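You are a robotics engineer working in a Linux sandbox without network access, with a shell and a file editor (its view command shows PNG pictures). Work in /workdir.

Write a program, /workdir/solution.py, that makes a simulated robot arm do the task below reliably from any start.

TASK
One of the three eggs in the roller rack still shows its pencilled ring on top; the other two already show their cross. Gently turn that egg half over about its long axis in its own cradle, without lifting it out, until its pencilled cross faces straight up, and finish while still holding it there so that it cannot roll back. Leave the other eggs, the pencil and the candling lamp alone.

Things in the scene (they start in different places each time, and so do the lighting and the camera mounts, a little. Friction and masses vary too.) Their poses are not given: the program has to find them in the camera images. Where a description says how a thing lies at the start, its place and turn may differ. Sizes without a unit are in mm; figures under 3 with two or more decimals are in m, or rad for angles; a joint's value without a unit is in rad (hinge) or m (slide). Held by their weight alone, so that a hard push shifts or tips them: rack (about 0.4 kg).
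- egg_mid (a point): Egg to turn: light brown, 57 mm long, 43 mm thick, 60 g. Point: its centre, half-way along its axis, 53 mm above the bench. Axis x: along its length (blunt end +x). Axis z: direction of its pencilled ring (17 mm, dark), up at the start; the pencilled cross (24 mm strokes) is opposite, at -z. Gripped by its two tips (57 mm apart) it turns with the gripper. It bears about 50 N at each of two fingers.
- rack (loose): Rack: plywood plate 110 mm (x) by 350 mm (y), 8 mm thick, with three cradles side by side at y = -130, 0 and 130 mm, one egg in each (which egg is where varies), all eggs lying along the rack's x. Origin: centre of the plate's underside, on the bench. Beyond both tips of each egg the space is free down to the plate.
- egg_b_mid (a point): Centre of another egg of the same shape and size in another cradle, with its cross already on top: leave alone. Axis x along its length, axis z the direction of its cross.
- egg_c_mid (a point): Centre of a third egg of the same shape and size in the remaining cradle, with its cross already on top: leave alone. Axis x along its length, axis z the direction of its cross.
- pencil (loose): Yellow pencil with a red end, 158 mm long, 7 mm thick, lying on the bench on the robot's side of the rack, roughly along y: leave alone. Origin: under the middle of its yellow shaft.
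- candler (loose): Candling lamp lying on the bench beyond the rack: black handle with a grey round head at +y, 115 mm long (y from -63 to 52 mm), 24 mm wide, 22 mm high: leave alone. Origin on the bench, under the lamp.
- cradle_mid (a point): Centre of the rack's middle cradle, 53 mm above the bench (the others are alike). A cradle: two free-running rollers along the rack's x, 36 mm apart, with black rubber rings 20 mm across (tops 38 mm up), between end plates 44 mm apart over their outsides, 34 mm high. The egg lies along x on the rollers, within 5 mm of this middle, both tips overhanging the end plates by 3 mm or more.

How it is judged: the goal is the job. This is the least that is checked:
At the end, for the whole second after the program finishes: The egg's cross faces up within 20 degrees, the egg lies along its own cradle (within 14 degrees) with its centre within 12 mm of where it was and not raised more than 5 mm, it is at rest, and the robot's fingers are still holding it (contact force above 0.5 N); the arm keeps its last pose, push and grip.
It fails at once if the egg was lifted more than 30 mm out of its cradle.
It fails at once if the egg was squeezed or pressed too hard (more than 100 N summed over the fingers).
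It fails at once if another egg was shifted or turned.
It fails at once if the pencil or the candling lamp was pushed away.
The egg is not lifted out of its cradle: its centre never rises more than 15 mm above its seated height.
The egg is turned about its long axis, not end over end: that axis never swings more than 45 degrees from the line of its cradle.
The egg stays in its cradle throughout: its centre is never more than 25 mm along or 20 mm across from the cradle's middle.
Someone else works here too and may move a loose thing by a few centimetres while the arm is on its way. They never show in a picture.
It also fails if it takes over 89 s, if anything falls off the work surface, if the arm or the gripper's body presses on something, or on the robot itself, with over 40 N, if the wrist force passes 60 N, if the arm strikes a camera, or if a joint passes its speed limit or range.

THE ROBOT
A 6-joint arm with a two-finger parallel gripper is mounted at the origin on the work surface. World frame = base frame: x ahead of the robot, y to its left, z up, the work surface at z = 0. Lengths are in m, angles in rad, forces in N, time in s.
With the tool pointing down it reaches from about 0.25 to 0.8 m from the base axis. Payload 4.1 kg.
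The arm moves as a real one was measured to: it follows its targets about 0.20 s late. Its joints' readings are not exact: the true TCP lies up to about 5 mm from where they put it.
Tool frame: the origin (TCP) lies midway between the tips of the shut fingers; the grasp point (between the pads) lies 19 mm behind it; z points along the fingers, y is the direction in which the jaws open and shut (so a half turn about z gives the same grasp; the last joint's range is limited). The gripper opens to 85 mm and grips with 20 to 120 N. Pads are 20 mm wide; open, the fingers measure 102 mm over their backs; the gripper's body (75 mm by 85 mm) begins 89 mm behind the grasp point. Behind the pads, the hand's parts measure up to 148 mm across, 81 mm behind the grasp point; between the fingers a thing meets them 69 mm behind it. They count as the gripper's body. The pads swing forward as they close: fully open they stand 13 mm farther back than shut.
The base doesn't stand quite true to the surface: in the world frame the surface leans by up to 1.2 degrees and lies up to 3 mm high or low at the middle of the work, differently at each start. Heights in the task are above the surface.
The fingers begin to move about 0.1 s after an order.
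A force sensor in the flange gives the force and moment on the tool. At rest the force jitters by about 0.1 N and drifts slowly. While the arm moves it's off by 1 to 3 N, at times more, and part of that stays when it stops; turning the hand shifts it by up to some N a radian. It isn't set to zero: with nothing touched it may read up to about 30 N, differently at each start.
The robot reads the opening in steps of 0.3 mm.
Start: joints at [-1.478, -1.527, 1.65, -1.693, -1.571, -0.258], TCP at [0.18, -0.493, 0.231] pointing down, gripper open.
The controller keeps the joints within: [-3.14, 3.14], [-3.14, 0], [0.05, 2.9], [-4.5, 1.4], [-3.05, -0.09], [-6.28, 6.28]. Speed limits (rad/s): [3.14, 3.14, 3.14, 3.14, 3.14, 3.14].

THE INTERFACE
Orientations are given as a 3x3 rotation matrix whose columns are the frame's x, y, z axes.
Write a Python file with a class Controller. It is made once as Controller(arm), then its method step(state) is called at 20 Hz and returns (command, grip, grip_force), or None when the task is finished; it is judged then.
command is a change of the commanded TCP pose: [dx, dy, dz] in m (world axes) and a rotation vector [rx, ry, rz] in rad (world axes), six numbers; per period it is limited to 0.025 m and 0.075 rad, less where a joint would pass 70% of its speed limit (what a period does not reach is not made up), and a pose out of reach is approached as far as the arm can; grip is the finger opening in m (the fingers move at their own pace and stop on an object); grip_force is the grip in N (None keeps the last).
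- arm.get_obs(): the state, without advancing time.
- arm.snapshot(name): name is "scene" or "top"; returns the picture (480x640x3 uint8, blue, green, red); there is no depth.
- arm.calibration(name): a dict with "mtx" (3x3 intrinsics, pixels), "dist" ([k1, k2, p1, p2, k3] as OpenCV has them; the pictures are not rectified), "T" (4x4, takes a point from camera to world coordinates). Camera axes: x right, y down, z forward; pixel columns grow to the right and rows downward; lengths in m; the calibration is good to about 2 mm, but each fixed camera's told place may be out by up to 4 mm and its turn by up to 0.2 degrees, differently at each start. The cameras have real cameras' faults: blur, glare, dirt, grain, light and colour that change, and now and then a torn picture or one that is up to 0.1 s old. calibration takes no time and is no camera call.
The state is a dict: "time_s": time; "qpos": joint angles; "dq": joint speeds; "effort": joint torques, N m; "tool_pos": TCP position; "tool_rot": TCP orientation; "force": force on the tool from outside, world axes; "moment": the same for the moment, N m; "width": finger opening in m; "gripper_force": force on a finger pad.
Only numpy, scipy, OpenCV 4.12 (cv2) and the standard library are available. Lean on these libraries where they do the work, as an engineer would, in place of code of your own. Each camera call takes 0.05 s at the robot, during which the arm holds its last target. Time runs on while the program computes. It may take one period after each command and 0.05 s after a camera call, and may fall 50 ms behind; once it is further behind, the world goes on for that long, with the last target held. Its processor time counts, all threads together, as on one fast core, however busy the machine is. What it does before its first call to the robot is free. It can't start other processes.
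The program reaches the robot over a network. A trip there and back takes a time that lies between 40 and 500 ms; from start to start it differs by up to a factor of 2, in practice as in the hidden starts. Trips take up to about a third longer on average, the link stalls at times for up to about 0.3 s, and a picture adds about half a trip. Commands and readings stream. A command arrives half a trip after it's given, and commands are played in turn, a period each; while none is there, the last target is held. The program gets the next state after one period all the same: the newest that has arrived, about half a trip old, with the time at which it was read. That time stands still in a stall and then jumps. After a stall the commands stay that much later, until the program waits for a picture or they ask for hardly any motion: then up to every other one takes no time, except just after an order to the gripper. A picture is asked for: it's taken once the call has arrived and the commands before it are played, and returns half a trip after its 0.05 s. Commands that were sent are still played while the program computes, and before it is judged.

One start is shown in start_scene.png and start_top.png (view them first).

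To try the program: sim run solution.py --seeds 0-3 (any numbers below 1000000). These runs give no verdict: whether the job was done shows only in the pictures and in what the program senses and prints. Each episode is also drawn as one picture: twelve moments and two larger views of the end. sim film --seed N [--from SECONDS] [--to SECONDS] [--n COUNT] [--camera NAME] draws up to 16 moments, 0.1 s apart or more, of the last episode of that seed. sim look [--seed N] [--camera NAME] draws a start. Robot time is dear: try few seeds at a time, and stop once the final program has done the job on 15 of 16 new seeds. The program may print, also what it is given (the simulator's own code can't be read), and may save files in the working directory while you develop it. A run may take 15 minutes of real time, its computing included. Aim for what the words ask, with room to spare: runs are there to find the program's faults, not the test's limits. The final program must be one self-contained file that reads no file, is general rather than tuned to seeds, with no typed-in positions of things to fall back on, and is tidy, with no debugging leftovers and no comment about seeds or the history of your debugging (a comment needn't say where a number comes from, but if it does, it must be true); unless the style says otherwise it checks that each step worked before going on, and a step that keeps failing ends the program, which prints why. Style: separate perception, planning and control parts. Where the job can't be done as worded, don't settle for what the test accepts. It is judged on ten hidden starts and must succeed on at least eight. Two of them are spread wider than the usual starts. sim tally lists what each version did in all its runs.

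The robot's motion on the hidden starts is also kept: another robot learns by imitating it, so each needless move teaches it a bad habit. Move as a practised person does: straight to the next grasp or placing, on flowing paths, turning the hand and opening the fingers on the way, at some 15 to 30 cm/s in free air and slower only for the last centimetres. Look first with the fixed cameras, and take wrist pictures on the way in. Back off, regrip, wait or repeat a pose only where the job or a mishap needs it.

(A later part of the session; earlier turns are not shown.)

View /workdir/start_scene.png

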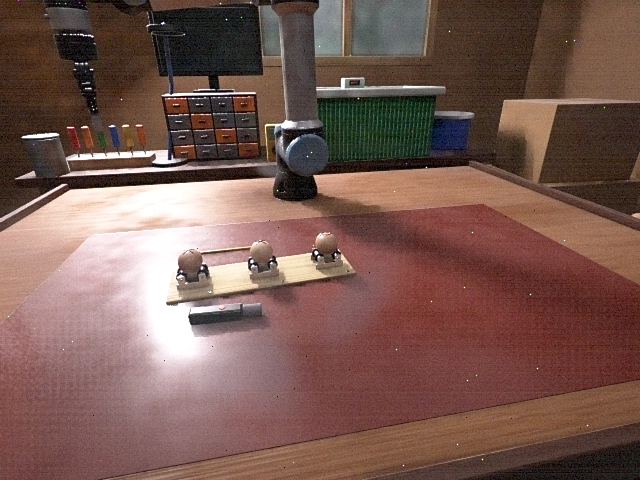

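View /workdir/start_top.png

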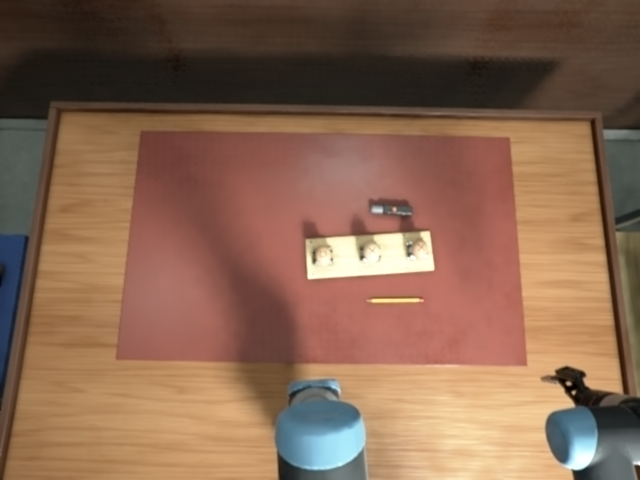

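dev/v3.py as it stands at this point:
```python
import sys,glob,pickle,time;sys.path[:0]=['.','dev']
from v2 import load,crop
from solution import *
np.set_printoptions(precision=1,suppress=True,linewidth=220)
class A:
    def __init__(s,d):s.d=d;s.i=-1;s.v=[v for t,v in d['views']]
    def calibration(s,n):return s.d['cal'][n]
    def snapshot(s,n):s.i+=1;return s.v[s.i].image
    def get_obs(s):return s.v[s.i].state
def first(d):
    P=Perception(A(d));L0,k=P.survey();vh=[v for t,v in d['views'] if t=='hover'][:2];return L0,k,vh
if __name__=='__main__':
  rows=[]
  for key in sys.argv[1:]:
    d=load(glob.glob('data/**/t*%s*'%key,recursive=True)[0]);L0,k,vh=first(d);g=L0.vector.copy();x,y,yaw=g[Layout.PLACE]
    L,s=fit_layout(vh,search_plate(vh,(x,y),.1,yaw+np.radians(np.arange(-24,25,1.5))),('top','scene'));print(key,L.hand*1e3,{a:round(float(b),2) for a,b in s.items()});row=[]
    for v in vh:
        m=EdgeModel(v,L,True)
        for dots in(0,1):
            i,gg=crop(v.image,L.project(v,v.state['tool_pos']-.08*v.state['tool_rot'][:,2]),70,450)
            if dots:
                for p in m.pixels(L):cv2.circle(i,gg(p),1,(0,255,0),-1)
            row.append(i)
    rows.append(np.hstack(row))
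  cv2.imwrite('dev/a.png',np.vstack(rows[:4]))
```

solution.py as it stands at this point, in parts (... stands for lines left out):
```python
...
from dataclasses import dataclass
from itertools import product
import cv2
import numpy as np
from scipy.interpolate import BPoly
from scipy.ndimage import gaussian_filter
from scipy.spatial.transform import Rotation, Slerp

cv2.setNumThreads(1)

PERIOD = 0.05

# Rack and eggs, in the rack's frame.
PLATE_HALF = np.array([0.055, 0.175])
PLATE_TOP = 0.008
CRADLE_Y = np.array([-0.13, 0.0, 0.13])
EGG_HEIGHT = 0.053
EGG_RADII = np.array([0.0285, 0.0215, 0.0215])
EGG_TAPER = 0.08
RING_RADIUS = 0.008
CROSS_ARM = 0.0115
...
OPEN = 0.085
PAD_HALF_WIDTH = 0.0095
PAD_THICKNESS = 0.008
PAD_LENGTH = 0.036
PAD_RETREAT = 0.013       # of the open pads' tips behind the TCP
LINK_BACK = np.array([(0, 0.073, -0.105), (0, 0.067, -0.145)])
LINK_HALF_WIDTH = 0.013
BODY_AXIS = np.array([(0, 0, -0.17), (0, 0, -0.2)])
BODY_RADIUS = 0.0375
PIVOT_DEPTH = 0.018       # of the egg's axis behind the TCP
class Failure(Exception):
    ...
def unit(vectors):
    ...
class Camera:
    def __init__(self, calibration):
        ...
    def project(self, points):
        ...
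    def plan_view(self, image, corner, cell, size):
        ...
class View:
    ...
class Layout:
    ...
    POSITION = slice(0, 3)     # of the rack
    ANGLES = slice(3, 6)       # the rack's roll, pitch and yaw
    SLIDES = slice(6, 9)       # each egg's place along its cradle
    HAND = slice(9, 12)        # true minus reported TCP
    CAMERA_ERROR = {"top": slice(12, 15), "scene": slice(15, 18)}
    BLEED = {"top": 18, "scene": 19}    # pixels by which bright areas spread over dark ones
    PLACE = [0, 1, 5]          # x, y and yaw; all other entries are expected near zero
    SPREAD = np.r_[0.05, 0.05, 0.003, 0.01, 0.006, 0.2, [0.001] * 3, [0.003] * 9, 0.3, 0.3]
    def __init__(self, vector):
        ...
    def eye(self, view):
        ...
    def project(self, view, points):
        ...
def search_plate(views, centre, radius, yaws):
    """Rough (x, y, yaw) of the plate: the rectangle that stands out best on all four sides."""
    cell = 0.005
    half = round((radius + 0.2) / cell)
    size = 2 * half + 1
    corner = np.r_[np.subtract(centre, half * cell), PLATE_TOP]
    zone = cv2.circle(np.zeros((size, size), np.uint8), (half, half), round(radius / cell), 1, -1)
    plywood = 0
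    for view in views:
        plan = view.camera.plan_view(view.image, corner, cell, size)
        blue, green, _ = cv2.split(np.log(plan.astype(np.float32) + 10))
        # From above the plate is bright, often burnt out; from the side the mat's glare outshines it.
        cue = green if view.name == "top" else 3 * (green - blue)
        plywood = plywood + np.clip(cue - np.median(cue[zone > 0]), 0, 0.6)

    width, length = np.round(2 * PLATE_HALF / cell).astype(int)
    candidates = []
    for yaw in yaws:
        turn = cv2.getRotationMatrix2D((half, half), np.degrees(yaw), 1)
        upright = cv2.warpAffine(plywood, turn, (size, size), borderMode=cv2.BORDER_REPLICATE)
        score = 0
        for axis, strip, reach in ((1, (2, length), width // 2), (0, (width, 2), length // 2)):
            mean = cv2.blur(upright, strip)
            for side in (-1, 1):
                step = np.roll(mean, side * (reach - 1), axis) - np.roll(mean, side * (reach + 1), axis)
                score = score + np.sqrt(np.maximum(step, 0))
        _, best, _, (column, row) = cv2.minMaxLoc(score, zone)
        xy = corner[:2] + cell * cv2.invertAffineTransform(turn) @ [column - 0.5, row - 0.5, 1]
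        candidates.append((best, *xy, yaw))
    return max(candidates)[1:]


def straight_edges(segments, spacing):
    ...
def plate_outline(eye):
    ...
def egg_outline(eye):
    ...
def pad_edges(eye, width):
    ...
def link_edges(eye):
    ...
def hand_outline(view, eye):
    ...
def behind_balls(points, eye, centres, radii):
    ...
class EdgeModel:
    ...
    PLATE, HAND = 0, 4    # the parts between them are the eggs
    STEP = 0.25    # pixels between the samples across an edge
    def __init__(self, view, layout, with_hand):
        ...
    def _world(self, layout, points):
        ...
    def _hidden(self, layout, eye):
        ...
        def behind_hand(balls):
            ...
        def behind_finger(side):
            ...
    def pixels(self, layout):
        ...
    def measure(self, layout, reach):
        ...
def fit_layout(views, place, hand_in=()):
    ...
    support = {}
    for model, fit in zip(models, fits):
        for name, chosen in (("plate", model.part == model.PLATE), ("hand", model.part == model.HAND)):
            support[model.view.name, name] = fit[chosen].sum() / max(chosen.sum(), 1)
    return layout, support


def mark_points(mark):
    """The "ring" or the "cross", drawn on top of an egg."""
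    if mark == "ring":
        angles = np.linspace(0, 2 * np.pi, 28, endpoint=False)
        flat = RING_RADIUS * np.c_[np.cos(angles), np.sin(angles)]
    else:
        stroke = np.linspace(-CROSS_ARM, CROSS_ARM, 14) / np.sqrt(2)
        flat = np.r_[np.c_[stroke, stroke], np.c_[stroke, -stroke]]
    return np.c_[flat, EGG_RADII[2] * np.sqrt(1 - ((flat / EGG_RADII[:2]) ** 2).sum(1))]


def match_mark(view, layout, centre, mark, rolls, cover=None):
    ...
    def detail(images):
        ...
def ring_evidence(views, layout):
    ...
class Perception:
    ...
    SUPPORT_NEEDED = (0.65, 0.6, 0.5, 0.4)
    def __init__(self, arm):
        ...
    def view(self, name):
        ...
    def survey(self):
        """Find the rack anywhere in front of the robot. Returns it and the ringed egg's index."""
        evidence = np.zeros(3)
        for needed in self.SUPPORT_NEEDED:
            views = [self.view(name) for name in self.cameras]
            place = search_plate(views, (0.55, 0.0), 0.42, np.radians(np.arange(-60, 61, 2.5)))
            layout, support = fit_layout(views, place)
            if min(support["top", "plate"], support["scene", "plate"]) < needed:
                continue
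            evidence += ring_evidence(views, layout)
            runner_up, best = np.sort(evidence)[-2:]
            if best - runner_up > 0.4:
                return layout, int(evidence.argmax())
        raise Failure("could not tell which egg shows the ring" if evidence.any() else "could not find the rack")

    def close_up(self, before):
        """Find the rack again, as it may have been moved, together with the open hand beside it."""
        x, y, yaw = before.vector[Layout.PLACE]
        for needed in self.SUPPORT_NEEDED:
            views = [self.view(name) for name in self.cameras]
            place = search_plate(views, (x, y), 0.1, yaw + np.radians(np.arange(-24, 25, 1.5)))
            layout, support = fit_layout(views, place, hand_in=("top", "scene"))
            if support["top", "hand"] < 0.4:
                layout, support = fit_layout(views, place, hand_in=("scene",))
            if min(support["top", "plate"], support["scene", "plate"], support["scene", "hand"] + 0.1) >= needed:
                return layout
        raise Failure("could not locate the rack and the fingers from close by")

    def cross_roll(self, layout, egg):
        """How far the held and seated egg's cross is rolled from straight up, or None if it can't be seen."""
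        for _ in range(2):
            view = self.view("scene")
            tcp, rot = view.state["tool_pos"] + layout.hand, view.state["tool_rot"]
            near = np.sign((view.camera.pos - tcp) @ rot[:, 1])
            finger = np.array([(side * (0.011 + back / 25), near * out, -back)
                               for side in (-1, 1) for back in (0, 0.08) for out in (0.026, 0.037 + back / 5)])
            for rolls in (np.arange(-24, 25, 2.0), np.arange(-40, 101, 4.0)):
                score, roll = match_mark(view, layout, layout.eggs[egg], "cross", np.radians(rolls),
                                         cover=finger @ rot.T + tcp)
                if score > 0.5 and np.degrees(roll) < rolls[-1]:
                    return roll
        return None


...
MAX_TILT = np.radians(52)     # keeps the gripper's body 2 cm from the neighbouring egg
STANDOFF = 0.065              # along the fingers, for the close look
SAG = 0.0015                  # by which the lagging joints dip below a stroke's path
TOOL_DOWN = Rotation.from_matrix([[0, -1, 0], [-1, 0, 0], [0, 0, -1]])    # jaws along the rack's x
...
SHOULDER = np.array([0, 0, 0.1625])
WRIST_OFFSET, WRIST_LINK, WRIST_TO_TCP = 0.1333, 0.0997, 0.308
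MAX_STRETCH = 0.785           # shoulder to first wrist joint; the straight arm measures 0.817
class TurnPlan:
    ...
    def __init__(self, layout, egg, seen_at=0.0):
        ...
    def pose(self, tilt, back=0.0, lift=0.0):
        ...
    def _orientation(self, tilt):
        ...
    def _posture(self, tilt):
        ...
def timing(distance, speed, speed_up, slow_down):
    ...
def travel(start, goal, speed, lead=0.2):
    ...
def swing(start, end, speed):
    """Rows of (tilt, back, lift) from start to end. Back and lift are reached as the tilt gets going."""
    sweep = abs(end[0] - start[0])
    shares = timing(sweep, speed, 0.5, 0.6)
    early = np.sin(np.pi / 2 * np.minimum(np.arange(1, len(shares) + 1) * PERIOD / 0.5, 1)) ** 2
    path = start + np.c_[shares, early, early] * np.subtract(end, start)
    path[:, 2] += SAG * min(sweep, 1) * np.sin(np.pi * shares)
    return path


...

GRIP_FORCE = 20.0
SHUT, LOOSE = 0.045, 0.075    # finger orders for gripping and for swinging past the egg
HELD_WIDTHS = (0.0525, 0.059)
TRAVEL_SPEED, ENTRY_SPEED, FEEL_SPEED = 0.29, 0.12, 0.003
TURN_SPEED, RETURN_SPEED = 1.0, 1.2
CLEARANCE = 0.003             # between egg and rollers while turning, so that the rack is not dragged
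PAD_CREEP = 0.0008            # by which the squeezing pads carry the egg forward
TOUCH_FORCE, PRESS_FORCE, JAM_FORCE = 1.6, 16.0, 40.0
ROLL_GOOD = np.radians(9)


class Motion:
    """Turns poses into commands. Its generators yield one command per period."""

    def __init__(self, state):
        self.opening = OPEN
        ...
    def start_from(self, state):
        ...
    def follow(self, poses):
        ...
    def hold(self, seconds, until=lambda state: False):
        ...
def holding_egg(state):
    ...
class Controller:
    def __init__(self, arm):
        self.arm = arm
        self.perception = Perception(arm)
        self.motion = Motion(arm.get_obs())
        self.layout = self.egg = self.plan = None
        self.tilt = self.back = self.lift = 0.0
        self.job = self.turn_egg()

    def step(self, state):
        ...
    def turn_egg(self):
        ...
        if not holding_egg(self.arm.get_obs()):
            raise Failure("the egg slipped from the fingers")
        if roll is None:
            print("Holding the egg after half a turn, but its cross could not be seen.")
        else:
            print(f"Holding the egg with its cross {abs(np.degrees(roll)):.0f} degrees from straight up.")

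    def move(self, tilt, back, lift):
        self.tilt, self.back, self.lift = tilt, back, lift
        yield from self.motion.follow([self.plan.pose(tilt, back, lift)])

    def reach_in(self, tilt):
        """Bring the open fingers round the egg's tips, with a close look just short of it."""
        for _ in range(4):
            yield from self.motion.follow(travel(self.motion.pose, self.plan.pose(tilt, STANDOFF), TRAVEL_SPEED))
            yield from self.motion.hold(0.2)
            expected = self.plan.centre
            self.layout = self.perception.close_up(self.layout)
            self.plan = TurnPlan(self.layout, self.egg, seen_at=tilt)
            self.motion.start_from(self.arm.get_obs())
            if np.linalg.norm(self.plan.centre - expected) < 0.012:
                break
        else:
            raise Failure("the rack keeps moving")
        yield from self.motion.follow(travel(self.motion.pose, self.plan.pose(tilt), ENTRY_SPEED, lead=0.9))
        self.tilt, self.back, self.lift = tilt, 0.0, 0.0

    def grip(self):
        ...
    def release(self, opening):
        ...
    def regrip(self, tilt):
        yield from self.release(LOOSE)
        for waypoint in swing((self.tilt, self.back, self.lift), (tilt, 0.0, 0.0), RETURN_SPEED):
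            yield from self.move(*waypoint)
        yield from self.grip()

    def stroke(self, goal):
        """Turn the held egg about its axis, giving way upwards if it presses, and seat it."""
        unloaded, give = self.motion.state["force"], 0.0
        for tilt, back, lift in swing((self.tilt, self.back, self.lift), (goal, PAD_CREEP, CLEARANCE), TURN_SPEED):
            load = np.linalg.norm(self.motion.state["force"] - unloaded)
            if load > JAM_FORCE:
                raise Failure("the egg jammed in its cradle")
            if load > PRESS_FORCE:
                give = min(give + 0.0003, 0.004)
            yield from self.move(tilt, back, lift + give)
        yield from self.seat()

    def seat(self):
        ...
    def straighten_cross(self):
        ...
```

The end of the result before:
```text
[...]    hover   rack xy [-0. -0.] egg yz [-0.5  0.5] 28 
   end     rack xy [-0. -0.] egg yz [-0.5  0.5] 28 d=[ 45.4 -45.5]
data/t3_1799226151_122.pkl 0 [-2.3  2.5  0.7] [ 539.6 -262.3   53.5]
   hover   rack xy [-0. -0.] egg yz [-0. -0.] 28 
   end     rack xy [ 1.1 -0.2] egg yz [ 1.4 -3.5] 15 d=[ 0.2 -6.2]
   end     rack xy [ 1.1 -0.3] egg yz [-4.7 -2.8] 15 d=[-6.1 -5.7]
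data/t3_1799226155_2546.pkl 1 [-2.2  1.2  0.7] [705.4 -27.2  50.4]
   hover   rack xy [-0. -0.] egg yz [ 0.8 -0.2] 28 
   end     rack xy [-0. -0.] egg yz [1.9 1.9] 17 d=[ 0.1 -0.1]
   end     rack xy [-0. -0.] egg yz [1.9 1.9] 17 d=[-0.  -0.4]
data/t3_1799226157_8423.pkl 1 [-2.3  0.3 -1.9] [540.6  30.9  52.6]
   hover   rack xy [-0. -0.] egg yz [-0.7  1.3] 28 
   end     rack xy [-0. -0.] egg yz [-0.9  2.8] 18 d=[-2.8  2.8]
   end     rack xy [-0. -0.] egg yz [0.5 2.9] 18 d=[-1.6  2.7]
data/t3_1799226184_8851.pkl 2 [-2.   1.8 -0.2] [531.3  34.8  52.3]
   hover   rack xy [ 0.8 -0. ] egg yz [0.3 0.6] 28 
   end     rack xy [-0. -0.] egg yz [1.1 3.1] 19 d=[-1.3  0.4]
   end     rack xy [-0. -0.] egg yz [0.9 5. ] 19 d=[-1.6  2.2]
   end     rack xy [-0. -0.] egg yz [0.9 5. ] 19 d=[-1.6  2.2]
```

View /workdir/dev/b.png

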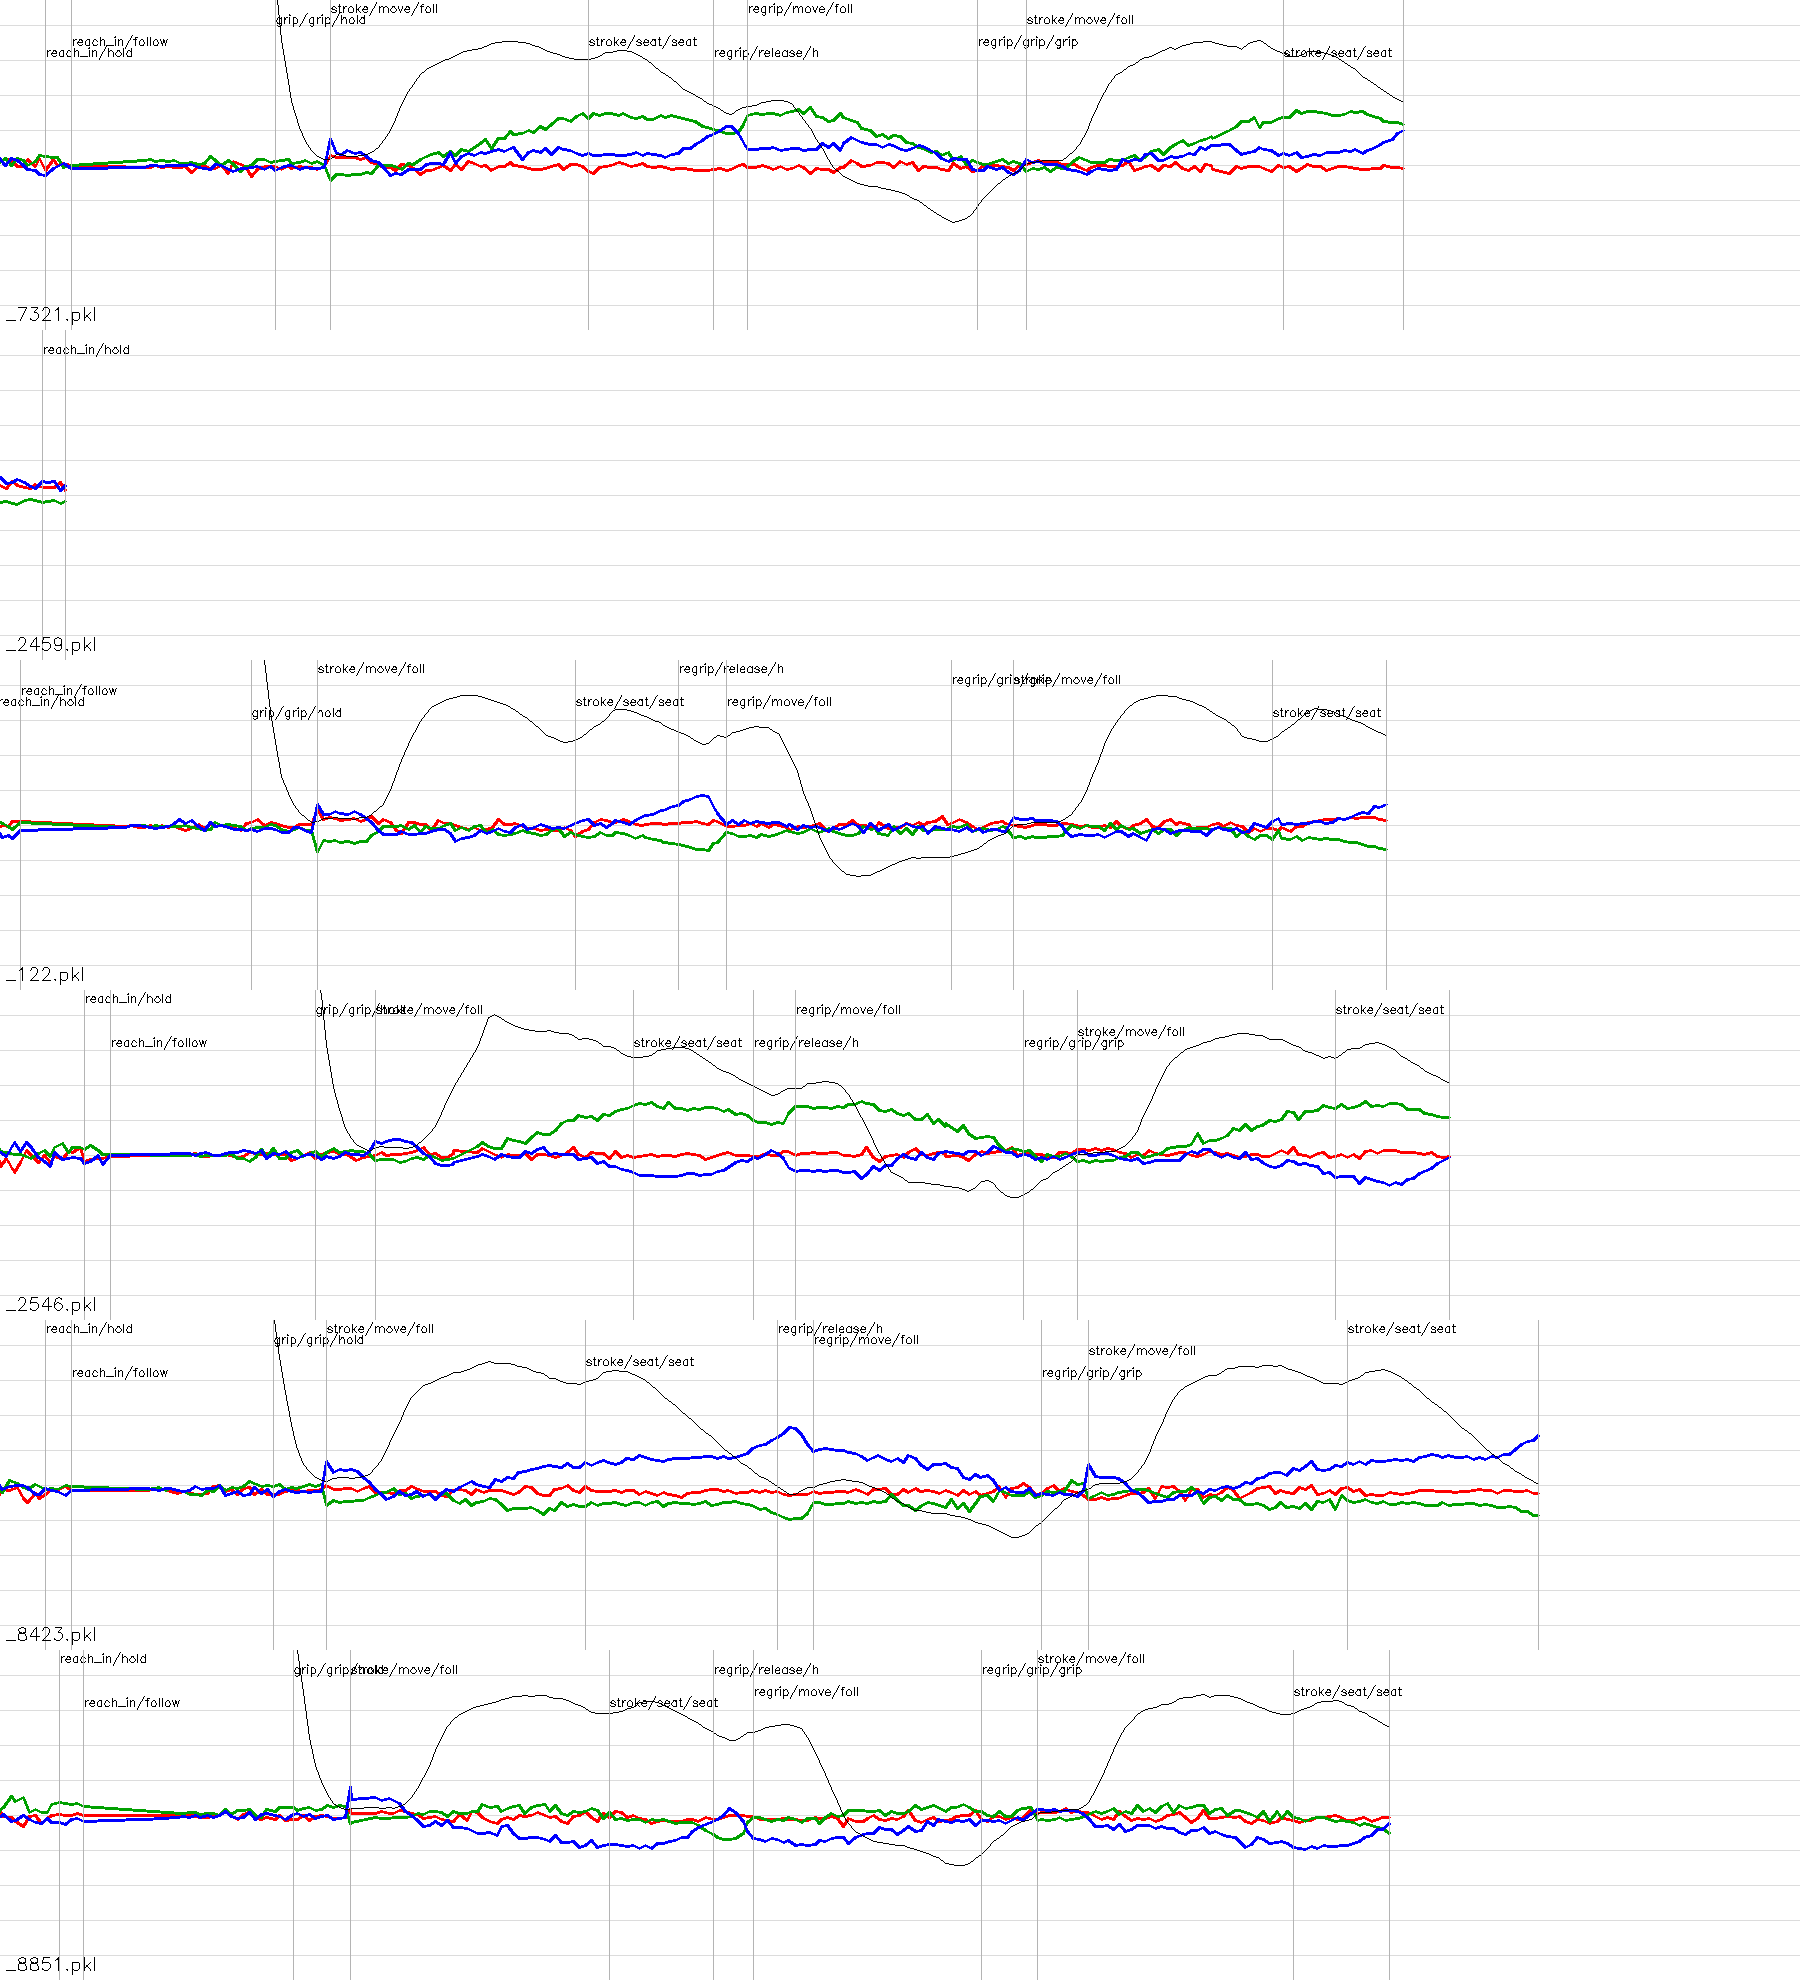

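```bash
cd /workdir; cat > dev/v5.py <<'E'
import sys,glob;sys.path[:0]=['.','dev']
from v3 import *
d=load(glob.glob('data/t3*_2459*')[0]);L0,k,vh=first(d);x,y,yaw=L0.vector[Layout.PLACE];print(x,y,yaw);row=[]
for v in vh:
    plan=v.camera.plan_view(v.image,np.array([x-.3,y-.3,.008]),.005,121);b,g,_=cv2.split(np.log(plan.astype(np.float32)+10));cue=g if v.name=='top' else 3*(g-b)
    zone=cv2.circle(np.zeros((121,121),np.uint8),(60,60),20,1,-1);c=np.clip(cue-np.median(cue[zone>0]),0,.6)
    row+=[plan,cv2.cvtColor((c*420).astype(np.uint8),8)]
top=cv2.resize(np.hstack(row),(1800,450),interpolation=0)
row=[]
for key in('_8851','_122.','_8423','_2546'):
    d=load(glob.glob('data/t3*%s*'%key)[0]);L=Layout(d['x']);v=[v for t,v in d['views'] if t=='end'][0];e=L.eggs[d['k']]
    i,g=crop(v.image,L.project(v,e),20,450)
    for p in L.project(v,np.vstack([egg_outline((L.eye(v)-e)@L.rot)[0],mark_points('cross')])@L.rot.T+e):cv2.circle(i,g(p),1,(0,255,0),-1)
    row.append(i)
cv2.imwrite('dev/a.png',np.vstack([top,np.hstack(row)]))
E
python3 dev/v5.py
```

View /workdir/dev/a.png

```text
0.5130255524781494 0.13103617425613218 -0.3167873576211603
```

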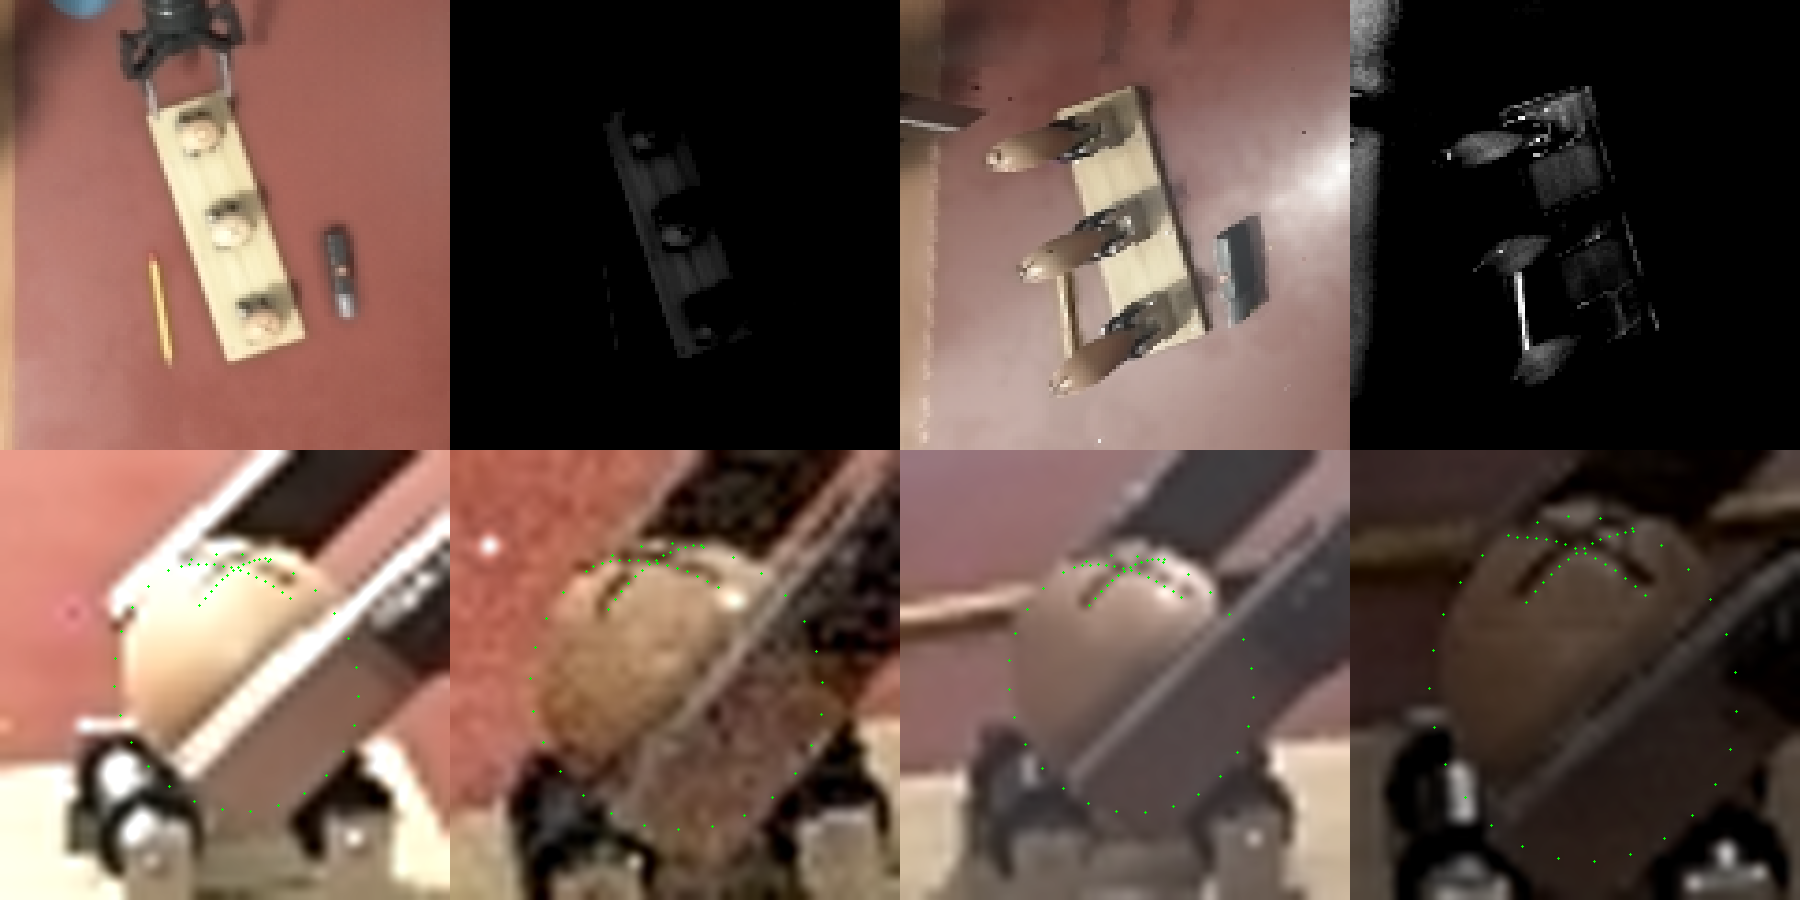

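```bash
cd /workdir; python3 - <<'E'
s=open('solution.py').read()
def rep(a,b,n=1):
    global s
    assert s.count(a)==n,(a,s.count(a));s=s.replace(a,b)
rep('''    zone = cv2.circle(np.zeros((size, size), np.uint8), (half, half), round(radius / cell), 1, -1)
''','''    from_centre = cell * np.hypot(*np.mgrid[-half:half + 1, -half:half + 1])
''')
rep('''        plywood = plywood + np.clip(cue - np.median(cue[zone > 0]), 0, 0.6)
''','''        background = np.median(cue[from_centre < 0.3])
        plywood = plywood + np.clip(cue - background, 0, 0.6)
''')
rep("cv2.minMaxLoc(score, zone)","cv2.minMaxLoc(score, np.uint8(from_centre < radius))")
rep('''            for rolls in (np.arange(-24, 25, 2.0), np.arange(-40, 101, 4.0)):
                score, roll = match_mark(view, layout, layout.eggs[egg], "cross", np.radians(rolls),
                                         cover=finger @ rot.T + tcp)
                if score > 0.5 and np.degrees(roll) < rolls[-1]:
                    return roll
''','''            for rolls in (np.radians(np.arange(-24, 25, 2)), np.radians(np.arange(-40, 101, 4))):
                score, roll = match_mark(view, layout, centre, "cross", rolls, cover=finger @ rot.T + tcp)
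                # A match that calls for more turning has to be the clearer one.
                if rolls[0] < roll < rolls[-1] and score > (0.45 if abs(roll) <= ROLL_GOOD else 0.6):
                    return roll
''')
rep('''        for _ in range(2):
            view = self.view("scene")''','''        centre = layout.eggs[egg] + [0, 0, 0.0015]    # a held egg does not sink right in
        for _ in range(2):
            view = self.view("scene")''')
rep("ROLL_GOOD = np.radians(9)\n","")
rep("PERIOD = 0.05\n","PERIOD = 0.05\nROLL_GOOD = np.radians(9)    # of the cross from straight up\n")
rep("PAD_CREEP = 0.0008            # by which the squeezing pads carry the egg forward\n","")
rep('"""Rows of (tilt, back, lift) from start to end. Back and lift are reached as the tilt gets going."""','"""Rows of (tilt, lift) from start to end. The lift is reached as the tilt gets going."""')
rep("np.c_[shares, early, early]","np.c_[shares, early]");rep("path[:, 2] +=","path[:, 1] +=")
rep("self.tilt = self.back = self.lift = 0.0","self.tilt = self.lift = 0.0")
rep('''    def move(self, tilt, back, lift):
        self.tilt, self.back, self.lift = tilt, back, lift
        yield from self.motion.follow([self.plan.pose(tilt, back, lift)])''','''    def move(self, tilt, lift):
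        self.tilt, self.lift = tilt, lift
        yield from self.motion.follow([self.plan.pose(tilt, lift=lift)])''')
rep("self.tilt, self.back, self.lift = tilt, 0.0, 0.0","self.tilt, self.lift = tilt, 0.0")
rep("(tilt, 0.0, 0.0)","(tilt, 0.0)");rep("(goal, PAD_CREEP, CLEARANCE)","(goal, CLEARANCE)");rep("for tilt, back, lift in","for tilt, lift in");rep("self.move(tilt, back, lift + give)","self.move(tilt, lift + give)")
s=s.replace("self.tilt, self.back, ","self.tilt, ")
assert 'self.back' not in s
open('solution.py','w').write(s)
E
cat > dev/e11.py <<'E'
import sys,glob;sys.path[:0]=['.','dev']
from v3 import *
import solution as S
np.set_printoptions(precision=2,suppress=True)
mm=S.match_mark;rng=np.random.default_rng(0)
for f in sorted(glob.glob('data/**/t[23]_*',recursive=True)):
    d=load(f);a=A(d);P=Perception(a);L0,k=P.survey();n0=a.i+1;L=P.close_up(L0);n1=a.i+1;errs=[]
    vh=a.v[n1-2:n1]
    for i in range(5):
        v=L0.vector.copy();v[Layout.PLACE]+=rng.uniform(-1,1,3)*[.05,.05,.25];a.i=n1-3
        try:L2=P.close_up(Layout(v));errs.append(np.linalg.norm(L2.eggs[k]-L2.hand-L.eggs[k]+L.hand)*1e3)
        except Exception as e:errs.append(-1)
    out=[]
    def m(*a,**kw):r=mm(*a,**kw);out.append('%.2f/%.0f'%(r[0],np.degrees(r[1])));return r
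    S.match_mark=m;res=[]
    for j,(t,v) in enumerate(d['views']):
        if v.name=='scene' and t in('end','probe1','probe0') and v.state['width']<.06:
            P.view=lambda n:v;out=[];r=P.cross_roll(L,k);res.append((t,out[:2],r and round(np.degrees(r))))
    S.match_mark=mm;print(f[-9:],n0,n1,np.array(errs),res[:2])
E
python3 dev/e11.py
```

```text
_1865.pkl 2 4 [0.1  0.12 0.02 0.08 0.06] [('end', ['0.80/2'], 2), ('end', ['0.79/2'], 2)]
_2742.pkl 2 4 [ 0.11  0.13 -1.    0.09 -1.  ] [('end', ['0.76/2'], 2), ('end', ['0.67/4'], 4)]
_6444.pkl 2 4 [0.11 0.1  0.2  0.08 0.2 ] [('end', ['0.55/6'], 6), ('end', ['0.54/4'], 4)]
_4556.pkl 2 4 [0.26 0.1  0.14 0.15 0.14] [('end', ['0.77/-6'], -6), ('end', ['0.79/-2'], -2)]
_3076.pkl 2 4 [0.18 0.28 0.28 0.14 0.36] [('end', ['0.53/8'], 8), ('end', ['0.62/0'], np.float64(0.0))]
_6432.pkl 2 4 [0.25 0.13 0.18 0.25 0.15] [('end', ['0.24/22', '0.19/20'], None)]
_6444.pkl 2 4 [0.2  0.09 0.15 0.2  0.27] [('end', ['0.53/-2'], -2), ('end', ['0.61/0'], np.float64(0.0))]
_6432.pkl 2 4 [0.25 0.33 0.07 0.35 0.22] [('end', ['0.62/4'], 4), ('end', ['0.45/-6'], -6)]
_4097.pkl 2 4 [0.07 0.14 0.19 0.26 0.22] [('end', ['0.49/0'], np.float64(0.0)), ('end', ['0.60/-4'], -4)]
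_7321.pkl 2 4 [0.11 0.29 0.2  0.23 0.29] [('end', ['0.44/20', '0.43/20'], None), ('end', ['0.36/22', '0.34/16'], None)]
88168.pkl 2 4 [1.15 0.16 0.14 0.4  0.42] [('probe0', ['0.09/-22', '0.08/-20'], None), ('probe1', ['0.74/4'], 4)]
88893.pkl 2 4 [0.12 0.15 0.12 0.17 0.06] [('probe0', ['0.48/-22', '0.74/92'], 92), ('probe1', ['0.61/-2'], -2)]
94767.pkl 2 4 [ 0.09  0.32  2.23 14.85  0.15] [('probe0', ['0.14/24', '0.72/96'], 96), ('probe1', ['0.58/6'], 6)]
94864.pkl 2 4 [0.04 0.13 0.02 0.09 0.09] [('probe0', ['0.19/-18', '0.16/-16'], None), ('probe1', ['0.79/-2'], -2)]
_7321.pkl 2 4 [0.06 0.07 0.19 0.17 0.13] [('end', ['0.85/0'], np.float64(0.0)), ('end', ['0.79/-2'], -2)]
_2459.pkl 2 4 [0.2  0.12 0.12 0.22 0.2 ] []
1_122.pkl 2 4 [0.25 0.25 0.17 0.13 0.13] [('end', ['0.73/2'], 2), ('end', ['0.71/0'], np.float64(0.0))]
_2546.pkl 2 4 [0.06 0.09 0.11 0.03 0.03] [('end', ['0.79/0'], np.float64(0.0)), ('end', ['0.81/0'], np.float64(0.0))]
_8423.pkl 2 4 [0.17 0.08 0.17 0.09 0.09] [('end', ['0.66/0'], np.float64(0.0)), ('end', ['0.64/-2'], -2)]
_8851.pkl 2 4 [0.09 0.17 0.23 0.32 0.1 ] [('end', ['0.64/-2'], -2), ('end', ['0.63/-4'], -4)]
```

```bash
cd /workdir; cat > dev/e12.py <<'E'
import sys,glob;sys.path[:0]=['.','dev']
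from v3 import *
import solution as S
np.set_printoptions(precision=1,suppress=True)
rng=np.random.default_rng(0)
for f in sorted(glob.glob('data/**/t[23]_*',recursive=True)):
    d=load(f);a=A(d);P=Perception(a);L0,k=P.survey();vs=a.v[:2];L=P.close_up(L0);vh=a.v[a.i-1:a.i+1];E=[];bad=[]
    t=L0.vector[Layout.PLACE];g=np.array(search_plate(vs,(.55,0),.42,np.radians(np.arange(-60,61,2.5))))-t
    for i in range(12):
        x,y,yaw=t+rng.uniform(-1,1,3)*[.05,.05,.25];p=search_plate(vh,(x,y),.1,yaw+np.radians(np.arange(-24,25,1.5)));L2,s=fit_layout(vh,p,('top','scene'))
        e=np.linalg.norm(L2.eggs[k]-L2.hand-L.eggs[k]+L.hand)*1e3;E.append(abs(p-t))
        if e>1:bad.append(((p-t)*1e3,round(e,1),np.round(list(s.values()),2).tolist()))
    print(f[-9:],g*1e3,np.max(E,0)*1e3,len(bad),bad[:2])
E
python3 dev/e12.py
```

```text
_1865.pkl [-3.1 -1.2 -1.5] [ 4.3  3.3 22.9] 0 []
_2742.pkl [  3.5   0.2 -22.3] [ 2.6  4.4 28. ] 2 [(array([ -0.6,  -1.7, -28. ]), np.float64(1.2), [1.0, 0.89, 0.44, 0.93]), (array([  2.5,  -0.3, -24.8]), np.float64(1.2), [1.0, 0.87, 0.44, 0.91])]
_6444.pkl [ -3.7  -3.6 -24.6] [ 3.4  3.5 16.4] 0 []
_4556.pkl [  2.6  -1.5 -25.1] [ 4.7  3.8 27. ] 0 []
_3076.pkl [ 1.  -2.8 -9.9] [ 2.8  3.3 19. ] 0 []
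_6432.pkl [ 7.7 -1.7 24.7] [ 9.   3.3 17.3] 0 []
_6444.pkl [ -3.7  -3.6 -24.6] [ 4.3  2.7 18.3] 0 []
_6432.pkl [ 7.7 -1.7 24.7] [ 8.7  3.3 22. ] 0 []
_4097.pkl [ 2.  -1.3  9. ] [ 2.3  2.8 20.3] 0 []
_7321.pkl [-4.4  0.3 20. ] [14.8  6.8 17.7] 0 []
88168.pkl [  5.    1.7 -18.9] [ 6.6  3.2 32.9] 4 [(array([  4.5,  -0.9, -24. ]), np.float64(1.0), [0.99, 0.83, 0.79, 0.83]), (array([ 6.5, -0. , -0.3]), np.float64(1.1), [0.99, 0.83, 0.78, 0.79])]
88893.pkl [  1.9  -0.5 -11.9] [10.2  2.2 86.8] 0 []
94767.pkl [-4.1  4.3 -9.4] [ 7.8 21.2 19.4] 6 [(array([ -1.4,  -0.5, -14.5]), np.float64(2.2), [0.88, 0.67, 0.88, 0.99]), (array([-3.6,  3.4, -6.9]), np.float64(2.0), [0.89, 0.63, 0.88, 0.99])]
94864.pkl [-1.1 -2.4 -8.9] [ 2.7  1.9 22.6] 0 []
_7321.pkl [-4.4  0.3 20. ] [13.8  7.4 17.1] 0 []
_2459.pkl [-3.  -0.4 11.8] [ 2.8  2.9 16.2] 0 []
1_122.pkl [0.1 1.7 7.8] [ 4.2  4.8 39.4] 0 []
_2546.pkl [ 5.3  0.8 -8. ] [ 7.3  3.5 21. ] 0 []
_8423.pkl [ 0.8 -2.3 20.4] [ 3.5  3.7 14.1] 0 []
_8851.pkl [-3.6  2.9  6.3] [10.3  7.2 66.6] 0 []
```

```bash
cd /workdir; python3 - <<'E'
s=open('solution.py').read()
def rep(a,b,n=1):
    global s
    assert s.count(a)==n,(a,s.count(a));s=s.replace(a,b)
rep("plywood = plywood + np.clip(cue - background, 0, 0.6)","plywood = plywood + weight * np.clip(cue - background, 0, 0.6)")
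rep('cue = green if view.name == "top" else 3 * (green - blue)','cue, weight = (green, 1) if view.name == "top" else (3 * (green - blue), 0.4)')
rep('''def mark_points(mark):''','''def find_place(views, centre, radius, yaws):
    """The plate's (x, y, yaw), searched for near centre and then fitted in the view from above."""
    rough = search_plate(views, centre, radius, yaws)
    layout, _ = fit_layout([view for view in views if view.name == "top"], rough)
    return layout.vector[Layout.PLACE]


def mark_points(mark):''')
rep("place = search_plate(","place = find_place(",2)
open('solution.py','w').write(s)
E
sed -i 's/search_plate/find_place/g' dev/e12.py dev/v3.py; python3 dev/e12.py;  python3 dev/v3.py 94767 88168
```

```text
_1865.pkl [-0.5 -0.9 -0.2] [1.1 1.3 3.1] 0 []
_2742.pkl [ 0.5 -0.4 -7.9] [0.6 0.8 8.1] 0 []
_6444.pkl [-1.1 -1.3  0.9] [1.  1.5 2.4] 0 []
_4556.pkl [ 0.3 -1.5 -2.4] [ 0.3  0.9 10.5] 0 []
_3076.pkl [ 0.2 -2.1 -1. ] [0.5 2.2 2.2] 0 []
_6432.pkl [ 3.7 -0.1  0.8] [4.1 0.4 2.1] 0 []
_6444.pkl [-1.1 -1.3  0.9] [1.  1.5 2.6] 0 []
_6432.pkl [ 3.7 -0.1  0.8] [4.2 0.4 2.8] 0 []
_4097.pkl [1.3 0.3 0.5] [1.8 0.3 0.6] 0 []
_7321.pkl [-0.8  1.   0.5] [1.3 1.  5.7] 0 []
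88168.pkl [ 3.8 -0.5 -1.7] [3.9 0.5 3.5] 0 []
88893.pkl [ 1.8 -1.4 -0.6] [1.4 1.5 3.9] 0 []
94767.pkl [-0.9  3.2  0.9] [0.8 2.4 2. ] 0 []
94864.pkl [-0.  -1.2 -1.5] [0.3 1.4 4. ] 0 []
_7321.pkl [-0.8  1.   0.5] [1.3 0.9 6. ] 0 []
_2459.pkl [ 0.4  0.7 -2.1] [0.4 1.1 3. ] 0 []
1_122.pkl [0.3 1.5 0.6] [0.6 1.6 1.9] 0 []
_2546.pkl [2.7 0.4 0.3] [3.2 0.2 1.6] 0 []
_8423.pkl [-0.7 -3.4  0.8] [0.7 3.5 1.7] 0 []
_8851.pkl [-2.2  2.5 -1.2] [2.6 1.9 1.9] 0 []
94767 [-2.2  1.1  0.7] {('top', 'plate'): 0.88, ('top', 'hand'): 0.65, ('scene', 'plate'): 0.88, ('scene', 'hand'): 0.97}
88168 [-0.6  1.3 -0.4] {('top', 'plate'): 1.0, ('top', 'hand'): 0.83, ('scene', 'plate'): 0.78, ('scene', 'hand'): 0.83}
```

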